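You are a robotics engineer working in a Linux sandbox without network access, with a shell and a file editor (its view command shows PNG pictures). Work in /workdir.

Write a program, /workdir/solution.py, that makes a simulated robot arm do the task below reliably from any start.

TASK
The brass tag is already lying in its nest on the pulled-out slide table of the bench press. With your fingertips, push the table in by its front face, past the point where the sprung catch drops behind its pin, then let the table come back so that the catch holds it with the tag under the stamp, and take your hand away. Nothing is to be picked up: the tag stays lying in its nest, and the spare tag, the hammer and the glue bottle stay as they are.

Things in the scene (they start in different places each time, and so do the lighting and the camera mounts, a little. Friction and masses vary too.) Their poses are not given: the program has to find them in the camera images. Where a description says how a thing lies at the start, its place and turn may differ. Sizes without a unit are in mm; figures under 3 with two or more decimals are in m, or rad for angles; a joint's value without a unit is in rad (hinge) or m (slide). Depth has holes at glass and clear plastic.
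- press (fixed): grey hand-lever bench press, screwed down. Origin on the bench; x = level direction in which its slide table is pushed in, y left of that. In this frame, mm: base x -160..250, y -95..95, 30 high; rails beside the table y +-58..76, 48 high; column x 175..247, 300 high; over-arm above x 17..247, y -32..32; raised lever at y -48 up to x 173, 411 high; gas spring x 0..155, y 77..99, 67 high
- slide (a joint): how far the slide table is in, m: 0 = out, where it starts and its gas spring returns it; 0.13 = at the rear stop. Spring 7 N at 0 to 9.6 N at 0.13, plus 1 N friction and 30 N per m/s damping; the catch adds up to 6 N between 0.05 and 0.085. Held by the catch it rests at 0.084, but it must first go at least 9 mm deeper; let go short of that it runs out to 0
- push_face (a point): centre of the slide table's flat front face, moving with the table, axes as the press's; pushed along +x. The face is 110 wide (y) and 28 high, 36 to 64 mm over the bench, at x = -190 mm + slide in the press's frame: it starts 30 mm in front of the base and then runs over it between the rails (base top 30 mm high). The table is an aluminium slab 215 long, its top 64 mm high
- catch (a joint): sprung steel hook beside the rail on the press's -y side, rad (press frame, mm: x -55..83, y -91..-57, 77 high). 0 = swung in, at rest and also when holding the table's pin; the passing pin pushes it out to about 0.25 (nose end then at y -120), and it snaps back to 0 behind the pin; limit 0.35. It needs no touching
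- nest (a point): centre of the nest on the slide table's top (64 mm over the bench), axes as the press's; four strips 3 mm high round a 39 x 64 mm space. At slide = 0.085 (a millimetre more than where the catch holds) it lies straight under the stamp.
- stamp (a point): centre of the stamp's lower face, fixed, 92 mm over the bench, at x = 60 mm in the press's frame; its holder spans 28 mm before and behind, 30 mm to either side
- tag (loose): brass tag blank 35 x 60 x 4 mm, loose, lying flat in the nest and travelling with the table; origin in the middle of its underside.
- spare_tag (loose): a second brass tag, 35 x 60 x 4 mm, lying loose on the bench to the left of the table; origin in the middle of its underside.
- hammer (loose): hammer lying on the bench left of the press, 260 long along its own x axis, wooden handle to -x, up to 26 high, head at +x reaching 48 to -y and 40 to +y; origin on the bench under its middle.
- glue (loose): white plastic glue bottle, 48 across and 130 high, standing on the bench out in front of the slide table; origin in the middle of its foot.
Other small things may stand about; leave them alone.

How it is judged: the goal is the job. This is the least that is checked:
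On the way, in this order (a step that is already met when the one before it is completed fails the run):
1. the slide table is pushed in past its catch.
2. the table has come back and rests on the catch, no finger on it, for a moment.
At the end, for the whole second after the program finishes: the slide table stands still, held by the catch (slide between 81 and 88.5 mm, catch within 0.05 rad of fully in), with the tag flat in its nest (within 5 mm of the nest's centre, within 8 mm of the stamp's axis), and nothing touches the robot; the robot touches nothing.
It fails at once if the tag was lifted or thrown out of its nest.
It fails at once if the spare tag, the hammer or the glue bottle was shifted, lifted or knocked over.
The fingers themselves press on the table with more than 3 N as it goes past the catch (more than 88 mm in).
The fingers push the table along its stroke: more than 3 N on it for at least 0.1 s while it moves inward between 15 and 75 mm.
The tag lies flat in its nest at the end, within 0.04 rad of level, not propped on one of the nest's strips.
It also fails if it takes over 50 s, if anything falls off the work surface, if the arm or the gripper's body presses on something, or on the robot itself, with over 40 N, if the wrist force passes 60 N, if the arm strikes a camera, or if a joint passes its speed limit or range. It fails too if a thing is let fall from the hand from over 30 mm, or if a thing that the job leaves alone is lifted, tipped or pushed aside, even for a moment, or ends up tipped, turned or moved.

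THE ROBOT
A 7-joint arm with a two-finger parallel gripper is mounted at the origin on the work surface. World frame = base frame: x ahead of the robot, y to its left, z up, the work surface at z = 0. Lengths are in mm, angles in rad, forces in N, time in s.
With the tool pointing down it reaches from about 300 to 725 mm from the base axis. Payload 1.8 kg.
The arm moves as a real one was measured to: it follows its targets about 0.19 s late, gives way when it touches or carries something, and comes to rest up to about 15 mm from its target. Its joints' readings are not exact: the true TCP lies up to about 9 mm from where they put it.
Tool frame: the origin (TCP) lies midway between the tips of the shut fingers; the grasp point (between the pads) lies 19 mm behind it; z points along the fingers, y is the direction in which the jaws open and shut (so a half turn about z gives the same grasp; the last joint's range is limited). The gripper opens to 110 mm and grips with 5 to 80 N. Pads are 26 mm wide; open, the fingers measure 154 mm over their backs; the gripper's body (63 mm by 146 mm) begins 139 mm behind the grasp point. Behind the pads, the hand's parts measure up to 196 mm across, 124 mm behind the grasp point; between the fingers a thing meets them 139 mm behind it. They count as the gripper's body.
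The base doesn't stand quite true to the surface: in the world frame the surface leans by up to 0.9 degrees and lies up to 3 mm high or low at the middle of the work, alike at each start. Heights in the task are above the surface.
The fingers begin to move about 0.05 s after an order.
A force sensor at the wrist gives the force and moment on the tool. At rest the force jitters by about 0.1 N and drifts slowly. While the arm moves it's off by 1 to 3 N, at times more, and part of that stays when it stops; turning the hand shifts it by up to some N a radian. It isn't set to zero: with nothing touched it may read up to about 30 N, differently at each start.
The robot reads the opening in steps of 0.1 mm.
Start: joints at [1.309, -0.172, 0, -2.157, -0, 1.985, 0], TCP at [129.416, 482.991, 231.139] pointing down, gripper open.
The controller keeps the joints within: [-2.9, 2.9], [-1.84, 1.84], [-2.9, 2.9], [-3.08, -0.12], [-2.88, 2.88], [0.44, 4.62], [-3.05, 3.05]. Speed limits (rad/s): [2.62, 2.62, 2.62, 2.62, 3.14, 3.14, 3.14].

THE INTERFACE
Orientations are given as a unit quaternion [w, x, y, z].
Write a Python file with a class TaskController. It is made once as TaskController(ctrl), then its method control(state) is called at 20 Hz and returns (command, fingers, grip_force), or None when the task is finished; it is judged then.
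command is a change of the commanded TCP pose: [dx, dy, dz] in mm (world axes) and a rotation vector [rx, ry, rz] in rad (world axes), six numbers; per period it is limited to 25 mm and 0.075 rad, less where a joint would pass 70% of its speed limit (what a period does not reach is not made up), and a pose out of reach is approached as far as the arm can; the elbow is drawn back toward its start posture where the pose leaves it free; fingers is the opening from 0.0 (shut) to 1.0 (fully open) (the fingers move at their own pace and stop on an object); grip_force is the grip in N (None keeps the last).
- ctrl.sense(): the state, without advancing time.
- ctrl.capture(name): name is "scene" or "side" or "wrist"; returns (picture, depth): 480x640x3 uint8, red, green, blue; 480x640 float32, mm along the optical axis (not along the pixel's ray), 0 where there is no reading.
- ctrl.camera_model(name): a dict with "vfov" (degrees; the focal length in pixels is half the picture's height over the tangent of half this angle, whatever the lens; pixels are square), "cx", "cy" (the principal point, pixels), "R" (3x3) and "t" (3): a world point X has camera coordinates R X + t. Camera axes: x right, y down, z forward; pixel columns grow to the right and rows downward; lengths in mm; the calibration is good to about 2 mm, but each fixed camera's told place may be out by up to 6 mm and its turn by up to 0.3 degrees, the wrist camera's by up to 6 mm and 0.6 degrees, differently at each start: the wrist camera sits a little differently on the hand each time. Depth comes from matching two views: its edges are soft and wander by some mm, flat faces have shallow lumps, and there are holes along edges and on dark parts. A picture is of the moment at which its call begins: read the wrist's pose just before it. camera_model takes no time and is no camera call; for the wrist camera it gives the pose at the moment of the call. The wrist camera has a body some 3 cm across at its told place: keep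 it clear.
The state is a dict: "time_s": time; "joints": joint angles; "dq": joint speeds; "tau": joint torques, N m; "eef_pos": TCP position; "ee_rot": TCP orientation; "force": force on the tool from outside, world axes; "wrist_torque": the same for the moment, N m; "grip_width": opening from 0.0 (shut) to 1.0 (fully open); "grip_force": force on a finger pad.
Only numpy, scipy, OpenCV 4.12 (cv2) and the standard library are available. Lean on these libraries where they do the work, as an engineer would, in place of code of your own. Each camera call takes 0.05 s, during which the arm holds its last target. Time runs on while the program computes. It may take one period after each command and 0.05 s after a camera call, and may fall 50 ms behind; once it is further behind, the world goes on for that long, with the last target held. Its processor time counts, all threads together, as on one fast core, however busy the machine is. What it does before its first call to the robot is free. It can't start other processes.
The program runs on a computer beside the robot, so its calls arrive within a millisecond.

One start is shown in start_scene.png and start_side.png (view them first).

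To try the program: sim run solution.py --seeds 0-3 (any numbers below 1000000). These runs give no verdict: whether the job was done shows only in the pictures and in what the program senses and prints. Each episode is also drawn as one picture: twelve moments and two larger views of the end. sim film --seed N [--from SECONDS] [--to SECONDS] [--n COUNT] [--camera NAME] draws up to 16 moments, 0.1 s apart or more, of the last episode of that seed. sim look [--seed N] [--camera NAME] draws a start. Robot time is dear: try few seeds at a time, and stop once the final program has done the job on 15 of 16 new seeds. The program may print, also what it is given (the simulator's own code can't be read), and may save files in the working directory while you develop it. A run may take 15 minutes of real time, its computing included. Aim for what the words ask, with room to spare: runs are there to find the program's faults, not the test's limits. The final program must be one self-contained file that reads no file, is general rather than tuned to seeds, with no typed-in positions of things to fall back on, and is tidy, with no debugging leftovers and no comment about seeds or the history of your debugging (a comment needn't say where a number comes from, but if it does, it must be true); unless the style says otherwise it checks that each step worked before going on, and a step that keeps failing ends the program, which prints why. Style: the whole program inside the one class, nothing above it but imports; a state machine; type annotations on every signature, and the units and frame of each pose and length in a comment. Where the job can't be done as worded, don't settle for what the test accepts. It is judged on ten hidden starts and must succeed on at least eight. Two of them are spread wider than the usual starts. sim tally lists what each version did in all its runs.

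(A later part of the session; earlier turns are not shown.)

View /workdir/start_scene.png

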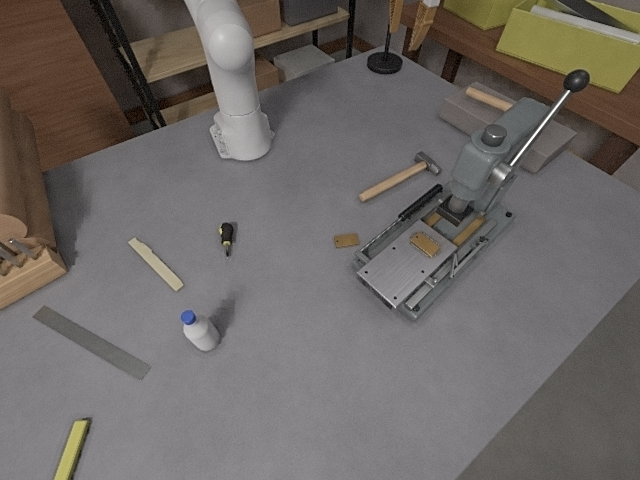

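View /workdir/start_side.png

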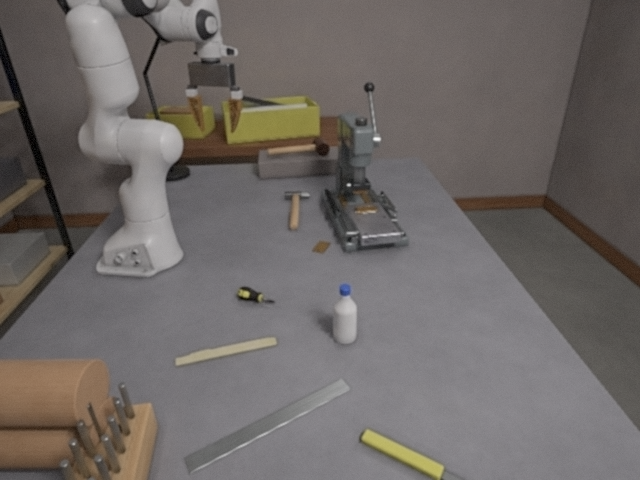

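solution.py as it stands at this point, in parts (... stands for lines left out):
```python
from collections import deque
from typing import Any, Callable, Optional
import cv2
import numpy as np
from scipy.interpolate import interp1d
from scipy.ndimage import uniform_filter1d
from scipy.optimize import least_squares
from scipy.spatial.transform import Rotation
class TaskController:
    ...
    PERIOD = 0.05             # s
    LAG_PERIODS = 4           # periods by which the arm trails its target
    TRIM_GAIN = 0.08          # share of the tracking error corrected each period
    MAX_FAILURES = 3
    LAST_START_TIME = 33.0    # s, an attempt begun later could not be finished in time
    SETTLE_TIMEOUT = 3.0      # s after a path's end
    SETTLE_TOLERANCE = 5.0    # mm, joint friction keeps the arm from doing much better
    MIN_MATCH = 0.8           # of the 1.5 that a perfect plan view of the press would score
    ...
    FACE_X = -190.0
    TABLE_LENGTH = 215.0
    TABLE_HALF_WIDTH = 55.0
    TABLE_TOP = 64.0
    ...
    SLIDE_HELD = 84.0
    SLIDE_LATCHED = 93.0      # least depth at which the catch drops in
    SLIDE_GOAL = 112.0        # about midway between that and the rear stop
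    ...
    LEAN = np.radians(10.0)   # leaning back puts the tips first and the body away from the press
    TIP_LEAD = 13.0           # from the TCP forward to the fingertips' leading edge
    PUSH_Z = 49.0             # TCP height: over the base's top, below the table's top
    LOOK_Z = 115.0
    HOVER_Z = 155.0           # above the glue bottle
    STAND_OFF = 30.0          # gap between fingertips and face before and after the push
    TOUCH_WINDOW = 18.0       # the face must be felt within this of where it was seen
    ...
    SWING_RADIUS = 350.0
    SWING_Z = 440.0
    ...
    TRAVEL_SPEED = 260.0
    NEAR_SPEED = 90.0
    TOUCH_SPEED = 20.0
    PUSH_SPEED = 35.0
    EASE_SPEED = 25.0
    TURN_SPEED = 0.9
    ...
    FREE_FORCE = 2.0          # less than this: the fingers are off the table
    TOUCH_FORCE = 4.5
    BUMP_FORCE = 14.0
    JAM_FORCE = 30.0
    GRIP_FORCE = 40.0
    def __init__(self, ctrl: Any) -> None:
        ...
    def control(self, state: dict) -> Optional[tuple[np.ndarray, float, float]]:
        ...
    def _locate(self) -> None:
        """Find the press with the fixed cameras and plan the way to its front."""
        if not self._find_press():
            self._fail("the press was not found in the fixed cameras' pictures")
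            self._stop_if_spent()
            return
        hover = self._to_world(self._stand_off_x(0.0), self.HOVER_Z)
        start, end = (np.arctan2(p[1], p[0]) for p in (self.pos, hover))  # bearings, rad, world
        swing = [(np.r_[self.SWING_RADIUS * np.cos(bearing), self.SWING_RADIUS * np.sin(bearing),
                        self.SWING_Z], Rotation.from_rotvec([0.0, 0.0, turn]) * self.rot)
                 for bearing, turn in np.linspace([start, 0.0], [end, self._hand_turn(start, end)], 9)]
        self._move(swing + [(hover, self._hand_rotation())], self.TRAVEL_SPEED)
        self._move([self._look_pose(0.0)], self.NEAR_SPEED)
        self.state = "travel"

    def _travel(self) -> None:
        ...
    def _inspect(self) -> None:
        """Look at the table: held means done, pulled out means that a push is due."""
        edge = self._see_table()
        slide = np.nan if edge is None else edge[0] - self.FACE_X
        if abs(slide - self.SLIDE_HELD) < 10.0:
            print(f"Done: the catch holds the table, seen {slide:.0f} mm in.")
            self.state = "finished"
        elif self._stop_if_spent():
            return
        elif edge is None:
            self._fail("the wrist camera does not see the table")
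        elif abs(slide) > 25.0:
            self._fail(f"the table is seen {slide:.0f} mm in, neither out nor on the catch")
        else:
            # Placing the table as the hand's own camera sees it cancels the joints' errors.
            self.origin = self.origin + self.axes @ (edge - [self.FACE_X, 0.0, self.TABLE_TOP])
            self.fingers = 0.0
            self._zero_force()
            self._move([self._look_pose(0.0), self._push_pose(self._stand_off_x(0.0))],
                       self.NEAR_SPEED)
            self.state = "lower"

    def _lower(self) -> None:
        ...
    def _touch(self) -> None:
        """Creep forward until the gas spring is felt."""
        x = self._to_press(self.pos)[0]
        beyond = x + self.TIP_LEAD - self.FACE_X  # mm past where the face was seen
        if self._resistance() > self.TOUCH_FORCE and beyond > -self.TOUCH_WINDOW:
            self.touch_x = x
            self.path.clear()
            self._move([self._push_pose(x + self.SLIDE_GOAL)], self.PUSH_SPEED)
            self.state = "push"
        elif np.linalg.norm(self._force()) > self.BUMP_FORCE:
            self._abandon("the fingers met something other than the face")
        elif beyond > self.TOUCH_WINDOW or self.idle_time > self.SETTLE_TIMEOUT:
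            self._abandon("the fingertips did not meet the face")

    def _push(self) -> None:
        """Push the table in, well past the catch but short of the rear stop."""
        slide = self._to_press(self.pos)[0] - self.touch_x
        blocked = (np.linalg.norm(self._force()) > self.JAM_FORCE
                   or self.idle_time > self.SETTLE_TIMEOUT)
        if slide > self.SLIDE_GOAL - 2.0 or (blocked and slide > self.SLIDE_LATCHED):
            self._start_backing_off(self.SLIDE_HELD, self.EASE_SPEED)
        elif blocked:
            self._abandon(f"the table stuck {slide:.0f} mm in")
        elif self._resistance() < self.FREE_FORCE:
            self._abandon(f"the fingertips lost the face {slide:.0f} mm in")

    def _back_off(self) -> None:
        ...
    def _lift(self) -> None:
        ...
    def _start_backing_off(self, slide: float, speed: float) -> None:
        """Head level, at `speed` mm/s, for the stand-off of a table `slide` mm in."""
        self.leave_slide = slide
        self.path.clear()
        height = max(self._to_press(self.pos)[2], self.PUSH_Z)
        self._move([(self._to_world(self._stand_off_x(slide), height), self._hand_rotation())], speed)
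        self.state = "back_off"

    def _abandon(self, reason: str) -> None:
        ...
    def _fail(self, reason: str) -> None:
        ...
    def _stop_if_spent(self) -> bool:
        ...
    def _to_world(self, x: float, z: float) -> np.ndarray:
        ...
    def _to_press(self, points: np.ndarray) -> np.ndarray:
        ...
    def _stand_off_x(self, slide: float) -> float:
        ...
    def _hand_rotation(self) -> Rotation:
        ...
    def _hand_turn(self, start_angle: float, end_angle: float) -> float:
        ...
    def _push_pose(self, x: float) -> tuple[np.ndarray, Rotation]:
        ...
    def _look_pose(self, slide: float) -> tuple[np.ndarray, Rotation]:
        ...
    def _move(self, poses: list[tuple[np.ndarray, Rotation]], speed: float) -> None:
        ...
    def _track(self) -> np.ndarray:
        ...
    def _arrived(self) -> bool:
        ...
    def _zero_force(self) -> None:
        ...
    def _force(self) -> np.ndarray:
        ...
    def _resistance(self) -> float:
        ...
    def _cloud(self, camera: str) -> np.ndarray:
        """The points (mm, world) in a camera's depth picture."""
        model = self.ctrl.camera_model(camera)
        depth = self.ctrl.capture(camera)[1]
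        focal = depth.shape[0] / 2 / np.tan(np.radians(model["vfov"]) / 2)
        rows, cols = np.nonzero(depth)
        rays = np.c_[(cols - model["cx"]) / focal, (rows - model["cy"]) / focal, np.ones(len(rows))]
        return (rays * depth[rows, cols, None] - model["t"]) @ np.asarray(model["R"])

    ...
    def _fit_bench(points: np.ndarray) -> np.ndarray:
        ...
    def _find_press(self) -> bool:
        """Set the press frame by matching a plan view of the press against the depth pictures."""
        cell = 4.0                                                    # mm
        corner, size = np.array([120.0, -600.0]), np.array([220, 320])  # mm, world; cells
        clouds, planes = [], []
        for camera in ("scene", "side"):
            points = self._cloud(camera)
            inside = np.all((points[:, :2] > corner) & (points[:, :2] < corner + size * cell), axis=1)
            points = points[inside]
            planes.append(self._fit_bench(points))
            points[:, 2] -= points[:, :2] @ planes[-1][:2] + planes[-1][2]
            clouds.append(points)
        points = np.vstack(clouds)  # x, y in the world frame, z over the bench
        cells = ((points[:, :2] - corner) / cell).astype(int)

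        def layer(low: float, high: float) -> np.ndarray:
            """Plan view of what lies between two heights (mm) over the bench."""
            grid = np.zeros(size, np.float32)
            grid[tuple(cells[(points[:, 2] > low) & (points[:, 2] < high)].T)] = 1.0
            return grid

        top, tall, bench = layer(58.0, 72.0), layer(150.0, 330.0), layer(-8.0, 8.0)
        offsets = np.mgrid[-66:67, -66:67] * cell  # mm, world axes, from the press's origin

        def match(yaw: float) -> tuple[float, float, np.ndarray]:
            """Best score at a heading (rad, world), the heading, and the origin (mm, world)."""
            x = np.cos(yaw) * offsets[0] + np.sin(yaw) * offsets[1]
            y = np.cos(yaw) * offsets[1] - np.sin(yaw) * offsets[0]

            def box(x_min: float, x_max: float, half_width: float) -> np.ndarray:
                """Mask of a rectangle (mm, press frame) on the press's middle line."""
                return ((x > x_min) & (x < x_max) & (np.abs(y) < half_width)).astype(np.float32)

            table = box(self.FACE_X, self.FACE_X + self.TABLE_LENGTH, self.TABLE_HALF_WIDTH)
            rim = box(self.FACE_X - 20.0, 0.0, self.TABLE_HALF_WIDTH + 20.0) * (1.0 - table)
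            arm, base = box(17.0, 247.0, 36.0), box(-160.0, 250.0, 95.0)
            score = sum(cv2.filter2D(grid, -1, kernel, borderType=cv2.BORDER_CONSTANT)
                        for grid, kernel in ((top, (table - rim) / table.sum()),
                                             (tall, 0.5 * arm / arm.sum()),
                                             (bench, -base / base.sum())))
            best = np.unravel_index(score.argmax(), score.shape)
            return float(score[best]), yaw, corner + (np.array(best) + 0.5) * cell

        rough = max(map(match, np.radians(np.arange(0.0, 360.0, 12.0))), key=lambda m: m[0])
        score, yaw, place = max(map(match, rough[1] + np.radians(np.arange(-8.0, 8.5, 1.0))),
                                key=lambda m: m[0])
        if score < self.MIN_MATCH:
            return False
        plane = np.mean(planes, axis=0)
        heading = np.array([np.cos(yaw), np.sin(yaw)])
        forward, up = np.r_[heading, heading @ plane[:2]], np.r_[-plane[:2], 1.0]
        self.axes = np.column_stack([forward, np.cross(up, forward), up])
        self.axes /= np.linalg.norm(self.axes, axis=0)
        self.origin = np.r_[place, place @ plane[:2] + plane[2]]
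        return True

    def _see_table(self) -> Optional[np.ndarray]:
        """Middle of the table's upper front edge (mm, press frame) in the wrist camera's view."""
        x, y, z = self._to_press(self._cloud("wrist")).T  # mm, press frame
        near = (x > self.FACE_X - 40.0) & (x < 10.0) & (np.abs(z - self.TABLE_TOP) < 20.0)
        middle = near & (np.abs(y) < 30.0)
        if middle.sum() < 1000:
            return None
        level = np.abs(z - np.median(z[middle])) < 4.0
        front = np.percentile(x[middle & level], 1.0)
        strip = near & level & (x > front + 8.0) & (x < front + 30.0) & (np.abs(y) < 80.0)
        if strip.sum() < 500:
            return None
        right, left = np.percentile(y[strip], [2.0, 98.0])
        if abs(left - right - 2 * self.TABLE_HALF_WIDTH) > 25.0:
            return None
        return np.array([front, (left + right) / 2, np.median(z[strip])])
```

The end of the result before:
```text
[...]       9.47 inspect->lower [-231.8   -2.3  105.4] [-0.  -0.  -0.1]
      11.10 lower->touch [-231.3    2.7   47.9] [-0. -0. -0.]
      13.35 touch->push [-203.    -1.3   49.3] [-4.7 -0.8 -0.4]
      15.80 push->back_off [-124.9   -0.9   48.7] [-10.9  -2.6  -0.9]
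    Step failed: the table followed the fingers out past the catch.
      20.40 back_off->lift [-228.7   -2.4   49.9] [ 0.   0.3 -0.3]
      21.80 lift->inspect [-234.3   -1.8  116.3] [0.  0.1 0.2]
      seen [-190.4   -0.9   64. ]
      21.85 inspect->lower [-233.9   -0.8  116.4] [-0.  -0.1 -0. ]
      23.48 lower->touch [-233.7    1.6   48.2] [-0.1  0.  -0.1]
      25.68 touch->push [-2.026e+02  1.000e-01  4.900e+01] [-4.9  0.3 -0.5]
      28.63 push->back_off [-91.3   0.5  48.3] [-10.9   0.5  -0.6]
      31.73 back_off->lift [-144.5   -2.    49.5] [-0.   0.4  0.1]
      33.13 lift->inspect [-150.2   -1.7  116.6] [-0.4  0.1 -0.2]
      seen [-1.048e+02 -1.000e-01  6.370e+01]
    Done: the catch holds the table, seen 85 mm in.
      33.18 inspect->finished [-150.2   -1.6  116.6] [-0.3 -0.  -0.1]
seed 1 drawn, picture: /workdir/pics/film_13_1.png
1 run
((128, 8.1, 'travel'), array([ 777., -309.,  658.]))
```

```bash
cd /workdir; python3 - <<'E'
s=open('solution.py').read()
def rep(a,b):
    global s
    assert s.count(a)==1,a
    s=s.replace(a,b)
rep('''        swing = [(np.r_[self.SWING_RADIUS * np.cos(bearing), self.SWING_RADIUS * np.sin(bearing),
                        self.SWING_Z], Rotation.from_rotvec([0.0, 0.0, turn]) * self.rot)
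                 for bearing, turn in np.linspace([start, 0.0], [end, self._hand_turn(start, end)], 9)]
''','''        swing = []  # TCP poses, mm, world
        for bearing, turn in np.linspace([start, 0.0], [end, self._hand_turn(start, end)], 9):
            place = self.SWING_RADIUS * np.array([np.cos(bearing), np.sin(bearing)])
            swing.append((np.r_[place, self.SWING_Z], Rotation.from_euler("z", turn) * self.rot))
''')
rep('''self.HOVER_Z)
''','''self.HOVER_Z)  # mm, world
''')
rep('''        edge = self._see_table()
        slide = np.nan if edge is None else edge[0] - self.FACE_X
''','''        edge = self._see_table()  # mm, press frame
        slide = np.nan if edge is None else edge[0] - self.FACE_X  # mm
''')
rep('''        x = self._to_press(self.pos)[0]
''','''        x = self._to_press(self.pos)[0]  # mm, press frame
''')
rep('''[0] - self.touch_x
''','''[0] - self.touch_x  # mm
''')
rep('''        height = max(self._to_press(self.pos)[2], self.PUSH_Z)
        self._move([(self._to_world(self._stand_off_x(slide), height), self._hand_rotation())], speed)
''','''        height = max(self._to_press(self.pos)[2], self.PUSH_Z)  # mm, press frame
        place = self._to_world(self._stand_off_x(slide), height)  # mm, world
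        self._move([(place, self._hand_rotation())], speed)
''')
rep('''        strip = near''','''        # Only the foremost strip: further back the gas spring's bracket widens the table.
        strip = near''')
rep('''        cell = 4.0                                                    # mm
        corner, size = np.array([120.0, -600.0]), np.array([220, 320])  # mm, world; cells
''','''        cell = 4.0  # mm
        # The plan view covers the bench before the robot: its corner (mm, world), its cells.
        corner, size = np.array([120.0, -600.0]), np.array([220, 320])
''')
rep('''            inside = np.all((points[:, :2] > corner) & (points[:, :2] < corner + size * cell), axis=1)
            points = points[inside]
''','''            plan = points[:, :2] - corner
            points = points[np.all((plan > 0.0) & (plan < size * cell), axis=1)]
''')
rep("# x, y in the world frame, z over the bench","# mm: x, y in the world frame, z over the bench")
rep('''        rays = np.c_[(cols - model["cx"]) / focal, (rows - model["cy"]) / focal, np.ones(len(rows))]
''','''        rays = np.c_[cols - model["cx"], rows - model["cy"], np.full(len(rows), focal)] / focal
''')
open('solution.py','w').write(s)
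E
cat solution.py; awk 'length>100' solution.py; sim run solution.py --seeds 100-107
```

```text
from collections import deque
from typing import Any, Callable, Optional

import cv2
import numpy as np
from scipy.interpolate import interp1d
from scipy.ndimage import uniform_filter1d
from scipy.optimize import least_squares
from scipy.spatial.transform import Rotation


class TaskController:
    """Pushes the press's slide table in past its catch and lets it back onto the catch.

    States: locate -> travel -> inspect -> lower -> touch -> push -> back_off -> lift -> inspect
    -> finished. Every attempt, good or bad, ends with back_off, lift and a look at the table,
    which decides between finishing, trying again and giving up.

    Units: mm, rad, N, s. World frame: the robot's base. Press frame: origin on the bench,
    x along the push, y to its left, z the bench's normal.
    """

    PERIOD = 0.05             # s
    LAG_PERIODS = 4           # periods by which the arm trails its target
    TRIM_GAIN = 0.08          # share of the tracking error corrected each period
    MAX_FAILURES = 3
    LAST_START_TIME = 33.0    # s, an attempt begun later could not be finished in time
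    SETTLE_TIMEOUT = 3.0      # s after a path's end
    SETTLE_TOLERANCE = 5.0    # mm, joint friction keeps the arm from doing much better
    MIN_MATCH = 0.8           # of the 1.5 that a perfect plan view of the press would score

    # The press: mm, press frame, table pulled out.
    FACE_X = -190.0
    TABLE_LENGTH = 215.0
    TABLE_HALF_WIDTH = 55.0
    TABLE_TOP = 64.0
    # Slide positions, mm.
    SLIDE_HELD = 84.0
    SLIDE_LATCHED = 93.0      # least depth at which the catch drops in
    SLIDE_GOAL = 112.0        # about midway between that and the rear stop

    # The hand: mm, press frame.
    LEAN = np.radians(10.0)   # leaning back puts the tips first and the body away from the press
    TIP_LEAD = 13.0           # from the TCP forward to the fingertips' leading edge
    PUSH_Z = 49.0             # TCP height: over the base's top, below the table's top
    LOOK_Z = 115.0
    HOVER_Z = 155.0           # above the glue bottle
    STAND_OFF = 30.0          # gap between fingertips and face before and after the push
    TOUCH_WINDOW = 18.0       # the face must be felt within this of where it was seen
    # The swing round the robot's base: mm, world frame; higher than the press's lever.
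    SWING_RADIUS = 350.0
    SWING_Z = 440.0

    # Speeds: mm/s, and rad/s for turning.
    TRAVEL_SPEED = 260.0
    NEAR_SPEED = 90.0
    TOUCH_SPEED = 20.0
    PUSH_SPEED = 35.0
    EASE_SPEED = 25.0
    TURN_SPEED = 0.9

    # Forces, N.
    FREE_FORCE = 2.0          # less than this: the fingers are off the table
    TOUCH_FORCE = 4.5
    BUMP_FORCE = 14.0
    JAM_FORCE = 30.0
    GRIP_FORCE = 40.0

    def __init__(self, ctrl: Any) -> None:
        cv2.setNumThreads(1)  # every thread's processor time counts against the clock
        self.ctrl = ctrl
        self.handlers: dict[str, Callable[[], None]] = {
            "locate": self._locate, "travel": self._travel, "inspect": self._inspect,
            "lower": self._lower, "touch": self._touch, "push": self._push,
            "back_off": self._back_off, "lift": self._lift,
        }
        self.state = "locate"
        self.failures: list[str] = []
        self.fingers = 1.0  # commanded opening, 0 shut to 1 open

        # Latest readings: time (s); TCP pose (mm, world); opening; wrist force (N, world), newest last.
        self.now = 0.0
        self.pos = np.zeros(3)
        self.rot = Rotation.identity()
        self.opening = 1.0
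        self.forces: deque = deque(maxlen=6)
        self.force_zero = np.zeros(3)

        # Reference TCP poses (mm, world): those to come, and those just sent.
        self.path: deque = deque()
        self.sent: deque = deque(maxlen=self.LAG_PERIODS + 1)
        self.idle_time = 0.0  # s since the path ran out

        # The press frame in the world frame: origin (mm) and axes (columns).
        self.origin = np.zeros(3)
        self.axes = np.eye(3)
        self.touch_x = 0.0      # mm, press frame: TCP x at which the pulled-out table was felt
        self.leave_slide = 0.0  # mm: where the table should stay as the hand leaves it

    def control(self, state: dict) -> Optional[tuple[np.ndarray, float, float]]:
        """One period: returns the TCP's step (mm and rad, world), the opening and the grip (N)."""
        self.now = state["time_s"]
        self.pos = np.asarray(state["eef_pos"], float)
        self.rot = Rotation.from_quat(np.roll(state["ee_rot"], -1))
        self.opening = state["grip_width"]
        self.forces.append(np.asarray(state["force"], float))
        if not self.sent:
            self.sent.extend([(self.pos, self.rot)] * self.sent.maxlen)
        self.handlers[self.state]()
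        if self.state == "finished":
            return None
        return self._track(), self.fingers, self.GRIP_FORCE

    # ------------------------------------------------------------------ states

    def _locate(self) -> None:
        """Find the press with the fixed cameras and plan the way to its front."""
        if not self._find_press():
            self._fail("the press was not found in the fixed cameras' pictures")
            self._stop_if_spent()
            return
        hover = self._to_world(self._stand_off_x(0.0), self.HOVER_Z)  # mm, world
        start, end = (np.arctan2(p[1], p[0]) for p in (self.pos, hover))  # bearings, rad, world
        swing = []  # TCP poses, mm, world
        for bearing, turn in np.linspace([start, 0.0], [end, self._hand_turn(start, end)], 9):
            place = self.SWING_RADIUS * np.array([np.cos(bearing), np.sin(bearing)])
            swing.append((np.r_[place, self.SWING_Z], Rotation.from_euler("z", turn) * self.rot))
        self._move(swing + [(hover, self._hand_rotation())], self.TRAVEL_SPEED)
        self._move([self._look_pose(0.0)], self.NEAR_SPEED)
        self.state = "travel"

    def _travel(self) -> None:
        """Swing round over the press and come down in front of the table."""
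        if self._arrived():
            self.state = "inspect"
        elif self.idle_time > self.SETTLE_TIMEOUT:
            self._fail("the hand did not reach its viewpoint in front of the press")
            self.state = "inspect"

    def _inspect(self) -> None:
        """Look at the table: held means done, pulled out means that a push is due."""
        edge = self._see_table()  # mm, press frame
        slide = np.nan if edge is None else edge[0] - self.FACE_X  # mm
        if abs(slide - self.SLIDE_HELD) < 10.0:
            print(f"Done: the catch holds the table, seen {slide:.0f} mm in.")
            self.state = "finished"
        elif self._stop_if_spent():
            return
        elif edge is None:
            self._fail("the wrist camera does not see the table")
        elif abs(slide) > 25.0:
            self._fail(f"the table is seen {slide:.0f} mm in, neither out nor on the catch")
        else:
            # Placing the table as the hand's own camera sees it cancels the joints' errors.
            self.origin = self.origin + self.axes @ (edge - [self.FACE_X, 0.0, self.TABLE_TOP])
            self.fingers = 0.0
            self._zero_force()
            self._move([self._look_pose(0.0), self._push_pose(self._stand_off_x(0.0))],
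                       self.NEAR_SPEED)
            self.state = "lower"

    def _lower(self) -> None:
        """Shut the fingers and bring their tips down in front of the face."""
        if np.linalg.norm(self._force()) > self.BUMP_FORCE:
            self._abandon("the hand met something on its way down")
        elif self._arrived() and self.opening < 0.03:
            self._zero_force()
            self._move([self._push_pose(self.FACE_X + self.TOUCH_WINDOW)], self.TOUCH_SPEED)
            self.state = "touch"
        elif self.idle_time > self.SETTLE_TIMEOUT:
            self._abandon("the hand did not settle, shut, in front of the face")

    def _touch(self) -> None:
        """Creep forward until the gas spring is felt."""
        x = self._to_press(self.pos)[0]  # mm, press frame
        beyond = x + self.TIP_LEAD - self.FACE_X  # mm past where the face was seen
        if self._resistance() > self.TOUCH_FORCE and beyond > -self.TOUCH_WINDOW:
            self.touch_x = x
            self.path.clear()
            self._move([self._push_pose(x + self.SLIDE_GOAL)], self.PUSH_SPEED)
            self.state = "push"
        elif np.linalg.norm(self._force()) > self.BUMP_FORCE:
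            self._abandon("the fingers met something other than the face")
        elif beyond > self.TOUCH_WINDOW or self.idle_time > self.SETTLE_TIMEOUT:
            self._abandon("the fingertips did not meet the face")

    def _push(self) -> None:
        """Push the table in, well past the catch but short of the rear stop."""
        slide = self._to_press(self.pos)[0] - self.touch_x  # mm
        blocked = (np.linalg.norm(self._force()) > self.JAM_FORCE
                   or self.idle_time > self.SETTLE_TIMEOUT)
        if slide > self.SLIDE_GOAL - 2.0 or (blocked and slide > self.SLIDE_LATCHED):
            self._start_backing_off(self.SLIDE_HELD, self.EASE_SPEED)
        elif blocked:
            self._abandon(f"the table stuck {slide:.0f} mm in")
        elif self._resistance() < self.FREE_FORCE:
            self._abandon(f"the fingertips lost the face {slide:.0f} mm in")

    def _back_off(self) -> None:
        """Back away slowly, so that the table comes down gently on the catch."""
        if not (self._arrived() or self.idle_time > self.SETTLE_TIMEOUT):
            return
        if self.leave_slide > 0.0 and self._resistance() > self.TOUCH_FORCE:
            self._abandon("the table followed the fingers out past the catch")
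        else:
            self._move([self._look_pose(self.leave_slide)], self.NEAR_SPEED)
            self.state = "lift"

    def _lift(self) -> None:
        """Lift the hand away, opening it to clear the wrist camera's view."""
        if self._to_press(self.pos)[2] > self.LOOK_Z - 15.0:
            self.fingers = 1.0
        if (self._arrived() and self.opening > 0.95) or self.idle_time > self.SETTLE_TIMEOUT:
            self.state = "inspect"

    def _start_backing_off(self, slide: float, speed: float) -> None:
        """Head level, at `speed` mm/s, for the stand-off of a table `slide` mm in."""
        self.leave_slide = slide
        self.path.clear()
        height = max(self._to_press(self.pos)[2], self.PUSH_Z)  # mm, press frame
        place = self._to_world(self._stand_off_x(slide), height)  # mm, world
        self._move([(place, self._hand_rotation())], speed)
        self.state = "back_off"

    def _abandon(self, reason: str) -> None:
        """Give up this attempt, letting the table run all the way out against the fingers."""
        self._fail(reason)
        self._start_backing_off(0.0, self.PUSH_SPEED)

    def _fail(self, reason: str) -> None:
        self.failures.append(reason)
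        print(f"Step failed: {reason}.")

    def _stop_if_spent(self) -> bool:
        """End the program, saying why, if the tries or the time are used up."""
        if len(self.failures) >= self.MAX_FAILURES:
            print(f"Stopping after {len(self.failures)} failures, the last: {self.failures[-1]}.")
        elif self.now > self.LAST_START_TIME:
            print("Stopping: the table is not seen on the catch and there is no time to try again.")
        else:
            return False
        self.state = "finished"
        return True

    # ------------------------------------------------------------------ frames and poses

    def _to_world(self, x: float, z: float) -> np.ndarray:
        """World position (mm) of a point (mm, press frame) in the press's middle plane."""
        return self.origin + self.axes @ np.array([x, 0.0, z])

    def _to_press(self, points: np.ndarray) -> np.ndarray:
        """World points (mm) in the press frame (mm)."""
        return (points - self.origin) @ self.axes

    def _stand_off_x(self, slide: float) -> float:
        """TCP x (mm, press frame) clear of the face when the table is `slide` mm in."""
        return self.FACE_X + slide - self.TIP_LEAD - self.STAND_OFF

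    def _hand_rotation(self) -> Rotation:
        """Tool orientation (world): jaws across the push, wrist camera away from the press."""
        upright = Rotation.from_matrix(self.axes @ np.diag([-1.0, 1.0, -1.0]))
        return Rotation.from_rotvec(-self.LEAN * self.axes[:, 1]) * upright

    def _hand_turn(self, start_angle: float, end_angle: float) -> float:
        """Turn of the hand about world z (rad) during a swing between two bearings (rad, world),
        taken the way round that keeps the last joint within its range."""
        now, goal = (r.as_matrix()[:, 0] for r in (self.rot, self._hand_rotation()))
        twist_now = np.angle(complex(*now[:2]) * np.exp(-1j * start_angle))
        twist_goal = np.angle(complex(*goal[:2]) * np.exp(-1j * end_angle))
        return float(end_angle - start_angle + twist_goal - twist_now)

    def _push_pose(self, x: float) -> tuple[np.ndarray, Rotation]:
        """TCP pose (mm, world) on the line of the push at `x` (mm, press frame)."""
        return self._to_world(x, self.PUSH_Z), self._hand_rotation()

    def _look_pose(self, slide: float) -> tuple[np.ndarray, Rotation]:
        """TCP pose (mm, world) from which the wrist camera views a table `slide` mm in."""
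        return self._to_world(self._stand_off_x(slide), self.LOOK_Z), self._hand_rotation()

    # ------------------------------------------------------------------ motion and force

    def _move(self, poses: list[tuple[np.ndarray, Rotation]], speed: float) -> None:
        """Append a run through TCP poses (mm, world) at `speed` mm/s, its corners rounded."""
        places, turns = zip(self.path[-1] if self.path else self.sent[-1], *poses)
        places, turns = np.array(places), Rotation.concatenate(turns)
        legs = np.maximum(np.linalg.norm(np.diff(places, axis=0), axis=1) / speed,
                          (turns[1:] * turns[:-1].inv()).magnitude() / self.TURN_SPEED)
        knots = np.r_[0.0, np.cumsum(np.maximum(legs, self.PERIOD))]
        window = 1 + 2 * int(speed / 50.0)  # periods over which speed builds up
        times = np.arange(-(window // 2), knots[-1] / self.PERIOD + window // 2 + 1) * self.PERIOD
        quats = turns.as_quat()
        quats[1:] *= np.cumprod(np.sign(np.sum(quats[1:] * quats[:-1], axis=1)))[:, None]
        samples = interp1d(knots, np.c_[places, quats], axis=0)(np.clip(times, 0.0, knots[-1]))
        samples = uniform_filter1d(samples, window, axis=0, mode="nearest")
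        self.path.extend((row[:3], Rotation.from_quat(row[3:])) for row in samples[1:])
        self.idle_time = 0.0

    def _track(self) -> np.ndarray:
        """Next command (mm and rad, world): the path's step plus a trim of the arm's sag."""
        due_pos, due_rot = self.sent[0]
        last_pos, last_rot = self.sent[-1]
        if self.path:
            next_pos, next_rot = self.path.popleft()
        else:
            next_pos, next_rot = last_pos, last_rot
            self.idle_time += self.PERIOD
        self.sent.append((next_pos, next_rot))
        step = np.r_[next_pos - last_pos, (next_rot * last_rot.inv()).as_rotvec()]
        error = np.r_[due_pos - self.pos, (due_rot * self.rot.inv()).as_rotvec()]
        return step + self.TRIM_GAIN * error

    def _arrived(self) -> bool:
        """True once the TCP has settled at the path's end."""
        return (self.idle_time > 0.5
                and np.linalg.norm(self.sent[-1][0] - self.pos) < self.SETTLE_TOLERANCE)

    def _zero_force(self) -> None:
        self.force_zero = np.mean(self.forces, axis=0)

    def _force(self) -> np.ndarray:
        """Force on the tool (N, press frame) since the last zeroing."""
        return (self.forces[-1] - self.force_zero) @ self.axes

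    def _resistance(self) -> float:
        """Force (N) with which the table pushes back."""
        return float(-self._force()[0])

    # ------------------------------------------------------------------ vision

    def _cloud(self, camera: str) -> np.ndarray:
        """The points (mm, world) in a camera's depth picture."""
        model = self.ctrl.camera_model(camera)
        depth = self.ctrl.capture(camera)[1]
        focal = depth.shape[0] / 2 / np.tan(np.radians(model["vfov"]) / 2)
        rows, cols = np.nonzero(depth)
        rays = np.c_[cols - model["cx"], rows - model["cy"], np.full(len(rows), focal)] / focal
        return (rays * depth[rows, cols, None] - model["t"]) @ np.asarray(model["R"])

    @staticmethod
    def _fit_bench(points: np.ndarray) -> np.ndarray:
        """Coefficients (a, b, c) of the bench z = a x + b y + c among points (mm, world)."""
        low = points[np.abs(points[:, 2]) < 25.0][::20]
        design = np.c_[low[:, :2], np.ones(len(low))]
        return least_squares(lambda plane: design @ plane - low[:, 2], np.zeros(3),
                             jac=lambda plane: design, loss="cauchy", f_scale=2.0).x

    def _find_press(self) -> bool:
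        """Set the press frame by matching a plan view of the press against the depth pictures."""
        cell = 4.0  # mm
        # The plan view covers the bench before the robot: its corner (mm, world), its cells.
        corner, size = np.array([120.0, -600.0]), np.array([220, 320])
        clouds, planes = [], []
        for camera in ("scene", "side"):
            points = self._cloud(camera)
            plan = points[:, :2] - corner
            points = points[np.all((plan > 0.0) & (plan < size * cell), axis=1)]
            planes.append(self._fit_bench(points))
            points[:, 2] -= points[:, :2] @ planes[-1][:2] + planes[-1][2]
            clouds.append(points)
        points = np.vstack(clouds)  # mm: x, y in the world frame, z over the bench
        cells = ((points[:, :2] - corner) / cell).astype(int)

        def layer(low: float, high: float) -> np.ndarray:
            """Plan view of what lies between two heights (mm) over the bench."""
            grid = np.zeros(size, np.float32)
            grid[tuple(cells[(points[:, 2] > low) & (points[:, 2] < high)].T)] = 1.0
            return grid

        top, tall, bench = layer(58.0, 72.0), layer(150.0, 330.0), layer(-8.0, 8.0)
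        offsets = np.mgrid[-66:67, -66:67] * cell  # mm, world axes, from the press's origin

        def match(yaw: float) -> tuple[float, float, np.ndarray]:
            """Best score at a heading (rad, world), the heading, and the origin (mm, world)."""
            x = np.cos(yaw) * offsets[0] + np.sin(yaw) * offsets[1]
            y = np.cos(yaw) * offsets[1] - np.sin(yaw) * offsets[0]

            def box(x_min: float, x_max: float, half_width: float) -> np.ndarray:
                """Mask of a rectangle (mm, press frame) on the press's middle line."""
                return ((x > x_min) & (x < x_max) & (np.abs(y) < half_width)).astype(np.float32)

            table = box(self.FACE_X, self.FACE_X + self.TABLE_LENGTH, self.TABLE_HALF_WIDTH)
            rim = box(self.FACE_X - 20.0, 0.0, self.TABLE_HALF_WIDTH + 20.0) * (1.0 - table)
            arm, base = box(17.0, 247.0, 36.0), box(-160.0, 250.0, 95.0)
            score = sum(cv2.filter2D(grid, -1, kernel, borderType=cv2.BORDER_CONSTANT)
                        for grid, kernel in ((top, (table - rim) / table.sum()),
                                             (tall, 0.5 * arm / arm.sum()),
                                             (bench, -base / base.sum())))
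            best = np.unravel_index(score.argmax(), score.shape)
            return float(score[best]), yaw, corner + (np.array(best) + 0.5) * cell

        rough = max(map(match, np.radians(np.arange(0.0, 360.0, 12.0))), key=lambda m: m[0])
        score, yaw, place = max(map(match, rough[1] + np.radians(np.arange(-8.0, 8.5, 1.0))),
                                key=lambda m: m[0])
        if score < self.MIN_MATCH:
            return False
        plane = np.mean(planes, axis=0)
        heading = np.array([np.cos(yaw), np.sin(yaw)])
        forward, up = np.r_[heading, heading @ plane[:2]], np.r_[-plane[:2], 1.0]
        self.axes = np.column_stack([forward, np.cross(up, forward), up])
        self.axes /= np.linalg.norm(self.axes, axis=0)
        self.origin = np.r_[place, place @ plane[:2] + plane[2]]
        return True

    def _see_table(self) -> Optional[np.ndarray]:
        """Middle of the table's upper front edge (mm, press frame) in the wrist camera's view."""
        x, y, z = self._to_press(self._cloud("wrist")).T  # mm, press frame
        near = (x > self.FACE_X - 40.0) & (x < 10.0) & (np.abs(z - self.TABLE_TOP) < 20.0)
        middle = near & (np.abs(y) < 30.0)
        if middle.sum() < 1000:
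            return None
        level = np.abs(z - np.median(z[middle])) < 4.0
        front = np.percentile(x[middle & level], 1.0)
        # Only the foremost strip: further back the gas spring's bracket widens the table.
        strip = near & level & (x > front + 8.0) & (x < front + 30.0) & (np.abs(y) < 80.0)
        if strip.sum() < 500:
            return None
        right, left = np.percentile(y[strip], [2.0, 98.0])
        if abs(left - right - 2 * self.TABLE_HALF_WIDTH) > 25.0:
            return None
        return np.array([front, (left + right) / 2, np.median(z[strip])])
        # Latest readings: time (s); TCP pose (mm, world); opening; wrist force (N, world), newest last.
seed 100: ran (22.49 s, 2.24 s of it while the program computed)
  peaks (forces smoothed over 0.04 s; joint_speed as a share of its limit): {'wrist_N': 12.95, 'joint_speed': 0.29}
  printed:
    Done: the catch holds the table, seen 86 mm in.
seed 101: ran (21.96 s, 2.01 s of it while the program computed)
  peaks (forces smoothed over 0.04 s; joint_speed as a share of its limit): {'wrist_N': 12.47, 'joint_speed': 0.22}
  printed:
    Done: the catch holds the table, seen 85 mm in.
seed 102: ran (22.9 s, 2.25 s of it while the program computed)
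  peaks (forces smoothed over 0.04 s; joint_speed as a share of its limit): {'wrist_N': 12.16, 'joint_speed': 0.25}
  printed:
    Done: the catch holds the table, seen 86 mm in.
seed 103: ran (22.26 s, 2.16 s of it while the program computed)
  peaks (forces smoothed over 0.04 s; joint_speed as a share of its limit): {'wrist_N': 12.92, 'joint_speed': 0.3}
  printed:
    Done: the catch holds the table, seen 85 mm in.
seed 104: ran (22.45 s, 2.2 s of it while the program computed)
  peaks (forces smoothed over 0.04 s; joint_speed as a share of its limit): {'wrist_N': 13.44, 'joint_speed': 0.28}
  printed:
    Done: the catch holds the table, seen 86 mm in.
seed 105: ran (23.2 s, 2.95 s of it while the program computed)
  peaks (forces smoothed over 0.04 s; joint_speed as a share of its limit): {'wrist_N': 13.14, 'joint_speed': 0.22}
  printed:
    Done: the catch holds the table, seen 85 mm in.
seed 106: ran (23.61 s, 3.16 s of it while the program computed)
  peaks (forces smoothed over 0.04 s; joint_speed as a share of its limit): {'wrist_N': 12.45, 'joint_speed': 0.25}
  printed:
    Done: the catch holds the table, seen 85 mm in.
seed 107: ran (22.17 s, 2.32 s of it while the program computed)
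  peaks (forces smoothed over 0.04 s; joint_speed as a share of its limit): {'wrist_N': 13.55, 'joint_speed': 0.23}
  printed:
    Done: the catch holds the table, seen 85 mm in.
seed 100 drawn, picture: /workdir/pics/film_21_100.png
seed 101 drawn, picture: /workdir/pics/film_21_101.png
seed 102 drawn, picture: /workdir/pics/film_21_102.png
seed 103 drawn, picture: /workdir/pics/film_21_103.png
seed 104 drawn, picture: /workdir/pics/film_21_104.png
seed 105 drawn, picture: /workdir/pics/film_21_105.png
seed 106 drawn, picture: /workdir/pics/film_21_106.png
seed 107 drawn, picture: /workdir/pics/film_21_107.png
8 run
```

```bash
cd /workdir; sim run solution.py --seeds 108-115 | grep -v drawn; python3 - <<'E'
import cv2,glob,numpy as np
for n,rng in (('a',range(100,108)),('b',range(108,116))):
    T=[]
    for s in rng:
        im=cv2.imread(glob.glob(f'pics/film_*_{s}.png')[0])
        w=im[675:,:600][120:450,90:510]; 
        a=cv2.resize(im[40:200,70:290],(454,330),interpolation=cv2.INTER_CUBIC); b=cv2.resize(im[490:650,970:1190],(454,330),interpolation=cv2.INTER_CUBIC)
        t=np.hstack([a,b,w]); cv2.putText(t,str(s),(5,25),0,.9,(0,255,255),2); T.append(t)
    cv2.imwrite(n+'.png',cv2.resize(np.vstack([np.hstack(T[i:i+2]) for i in range(0,8,2)]),None,fx=.75,fy=.75,interpolation=cv2.INTER_AREA))
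E
```

View /workdir/a.png

View /workdir/b.png

```text
seed 108: ran (22.59 s, 2.69 s of it while the program computed)
  peaks (forces smoothed over 0.04 s; joint_speed as a share of its limit): {'wrist_N': 13.54, 'joint_speed': 0.25}
  printed:
    Done: the catch holds the table, seen 86 mm in.
seed 109: ran (23.35 s, 2.95 s of it while the program computed)
  peaks (forces smoothed over 0.04 s; joint_speed as a share of its limit): {'wrist_N': 13.08, 'joint_speed': 0.26}
  printed:
    Done: the catch holds the table, seen 86 mm in.
seed 110: ran (22.63 s, 2.73 s of it while the program computed)
  peaks (forces smoothed over 0.04 s; joint_speed as a share of its limit): {'wrist_N': 12.3, 'joint_speed': 0.24}
  printed:
    Done: the catch holds the table, seen 85 mm in.
seed 111: ran (22.84 s, 2.89 s of it while the program computed)
  peaks (forces smoothed over 0.04 s; joint_speed as a share of its limit): {'wrist_N': 12.49, 'joint_speed': 0.22}
  printed:
    Done: the catch holds the table, seen 85 mm in.
seed 112: ran (22.28 s, 1.63 s of it while the program computed)
  peaks (forces smoothed over 0.04 s; joint_speed as a share of its limit): {'wrist_N': 12.86, 'joint_speed': 0.3}
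  printed:
    Done: the catch holds the table, seen 86 mm in.
seed 113: ran (23.14 s, 1.74 s of it while the program computed)
  peaks (forces smoothed over 0.04 s; joint_speed as a share of its limit): {'wrist_N': 12.2, 'joint_speed': 0.3}
  printed:
    Done: the catch holds the table, seen 85 mm in.
seed 114: ran (22.27 s, 1.77 s of it while the program computed)
  peaks (forces smoothed over 0.04 s; joint_speed as a share of its limit): {'wrist_N': 12.31, 'joint_speed': 0.27}
  printed:
    Done: the catch holds the table, seen 85 mm in.
seed 115: ran (21.99 s, 1.84 s of it while the program computed)
  peaks (forces smoothed over 0.04 s; joint_speed as a share of its limit): {'wrist_N': 12.3, 'joint_speed': 0.25}
  printed:
    Done: the catch holds the table, seen 86 mm in.
8 run
```

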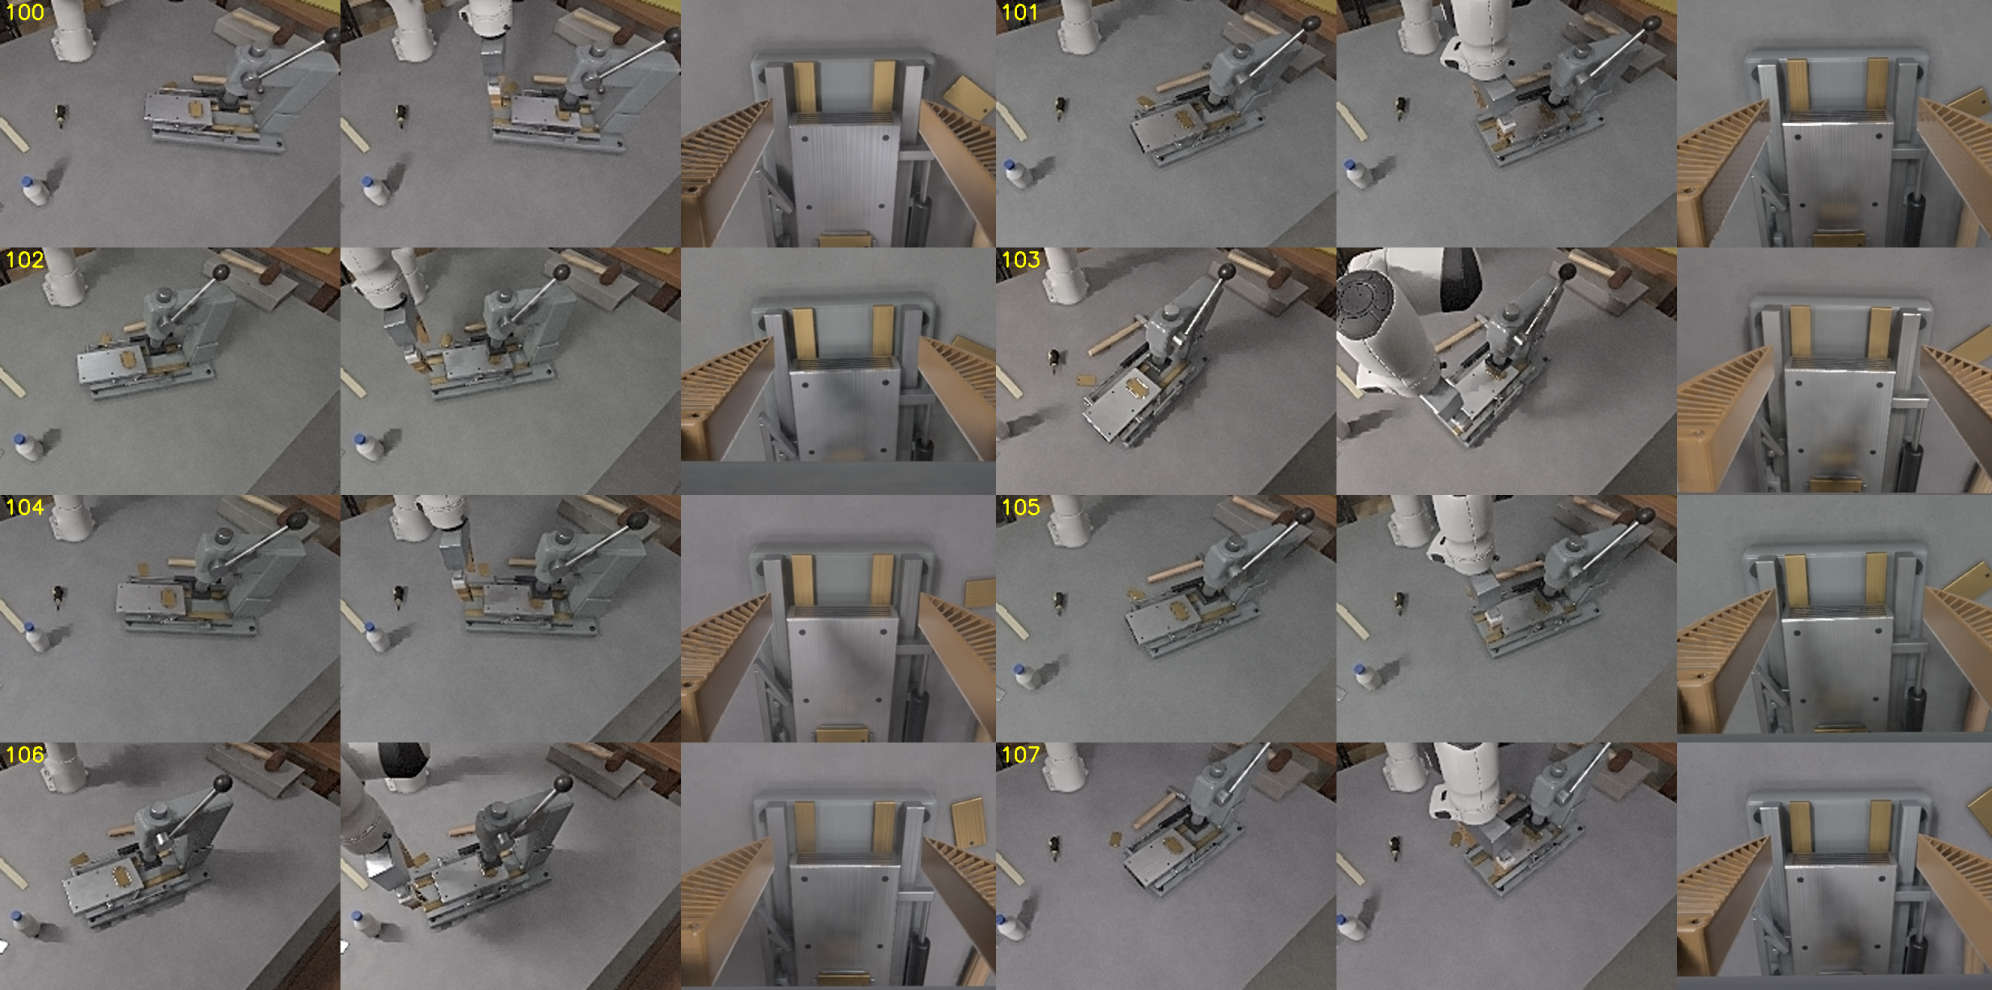

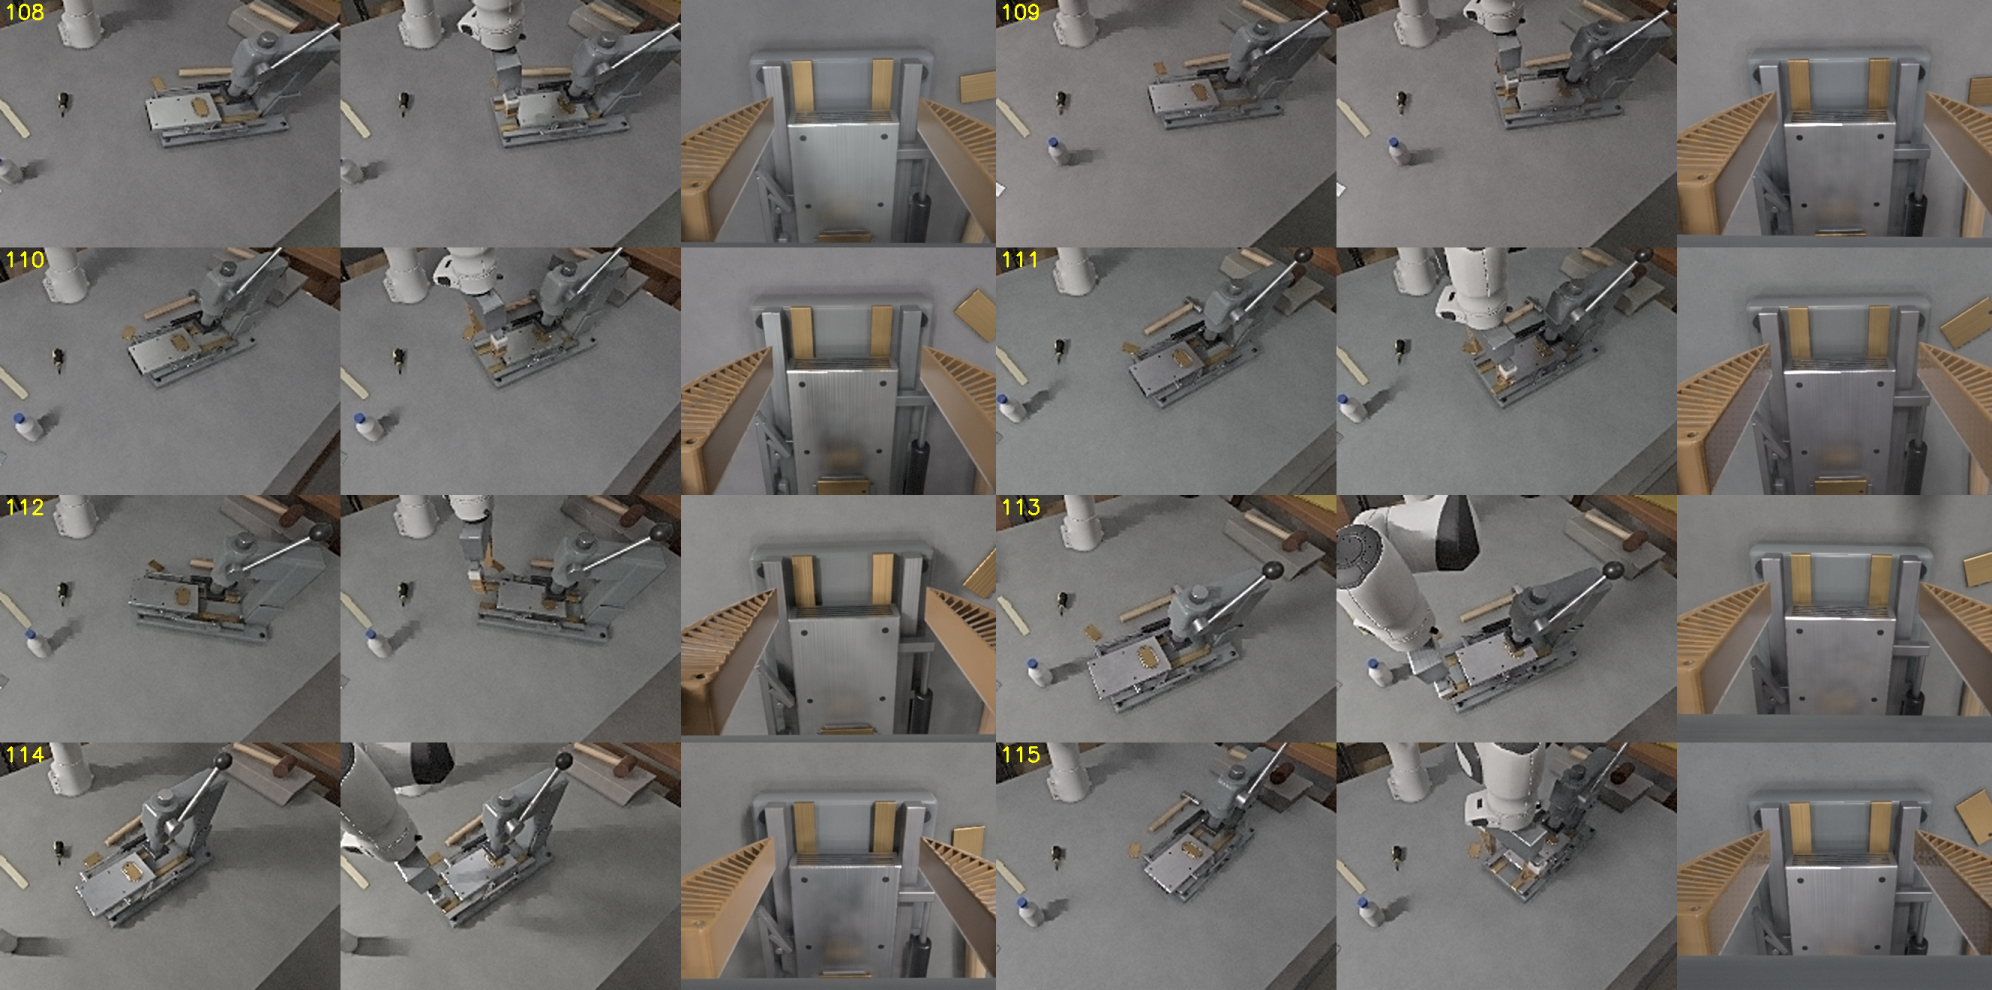

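```bash
cd /workdir; sim tally; rm -rf data dbg.py dbg_tail.py grab.py off.py v.py lg.py fk.py a.png b.png c.png __pycache__; ls
```

```text
version 1, grab.py: 6 runs, on seeds 0-5; peak wrist force 0 N, highest fall 0 mm, largest shift of a thing to be left alone 0 mm
version 2, dbg.py: 2 runs, on seeds 0-1; peak wrist force 13 N, highest fall 0 mm, largest shift of a thing to be left alone 0 mm
version 3, dbg.py: 4 runs, on seeds 2-5; peak wrist force 14 N, highest fall 0 mm, largest shift of a thing to be left alone 0 mm
version 4, dbg.py: 1 runs, on seeds 1; peak wrist force 12 N, highest fall 0 mm, largest shift of a thing to be left alone 0 mm
version 5, solution.py as it stands: 16 runs, on seeds 100-115; peak wrist force 14 N, highest fall 0 mm, largest shift of a thing to be left alone 0 mm
pics
solution.py
start_scene.png
start_side.png
```

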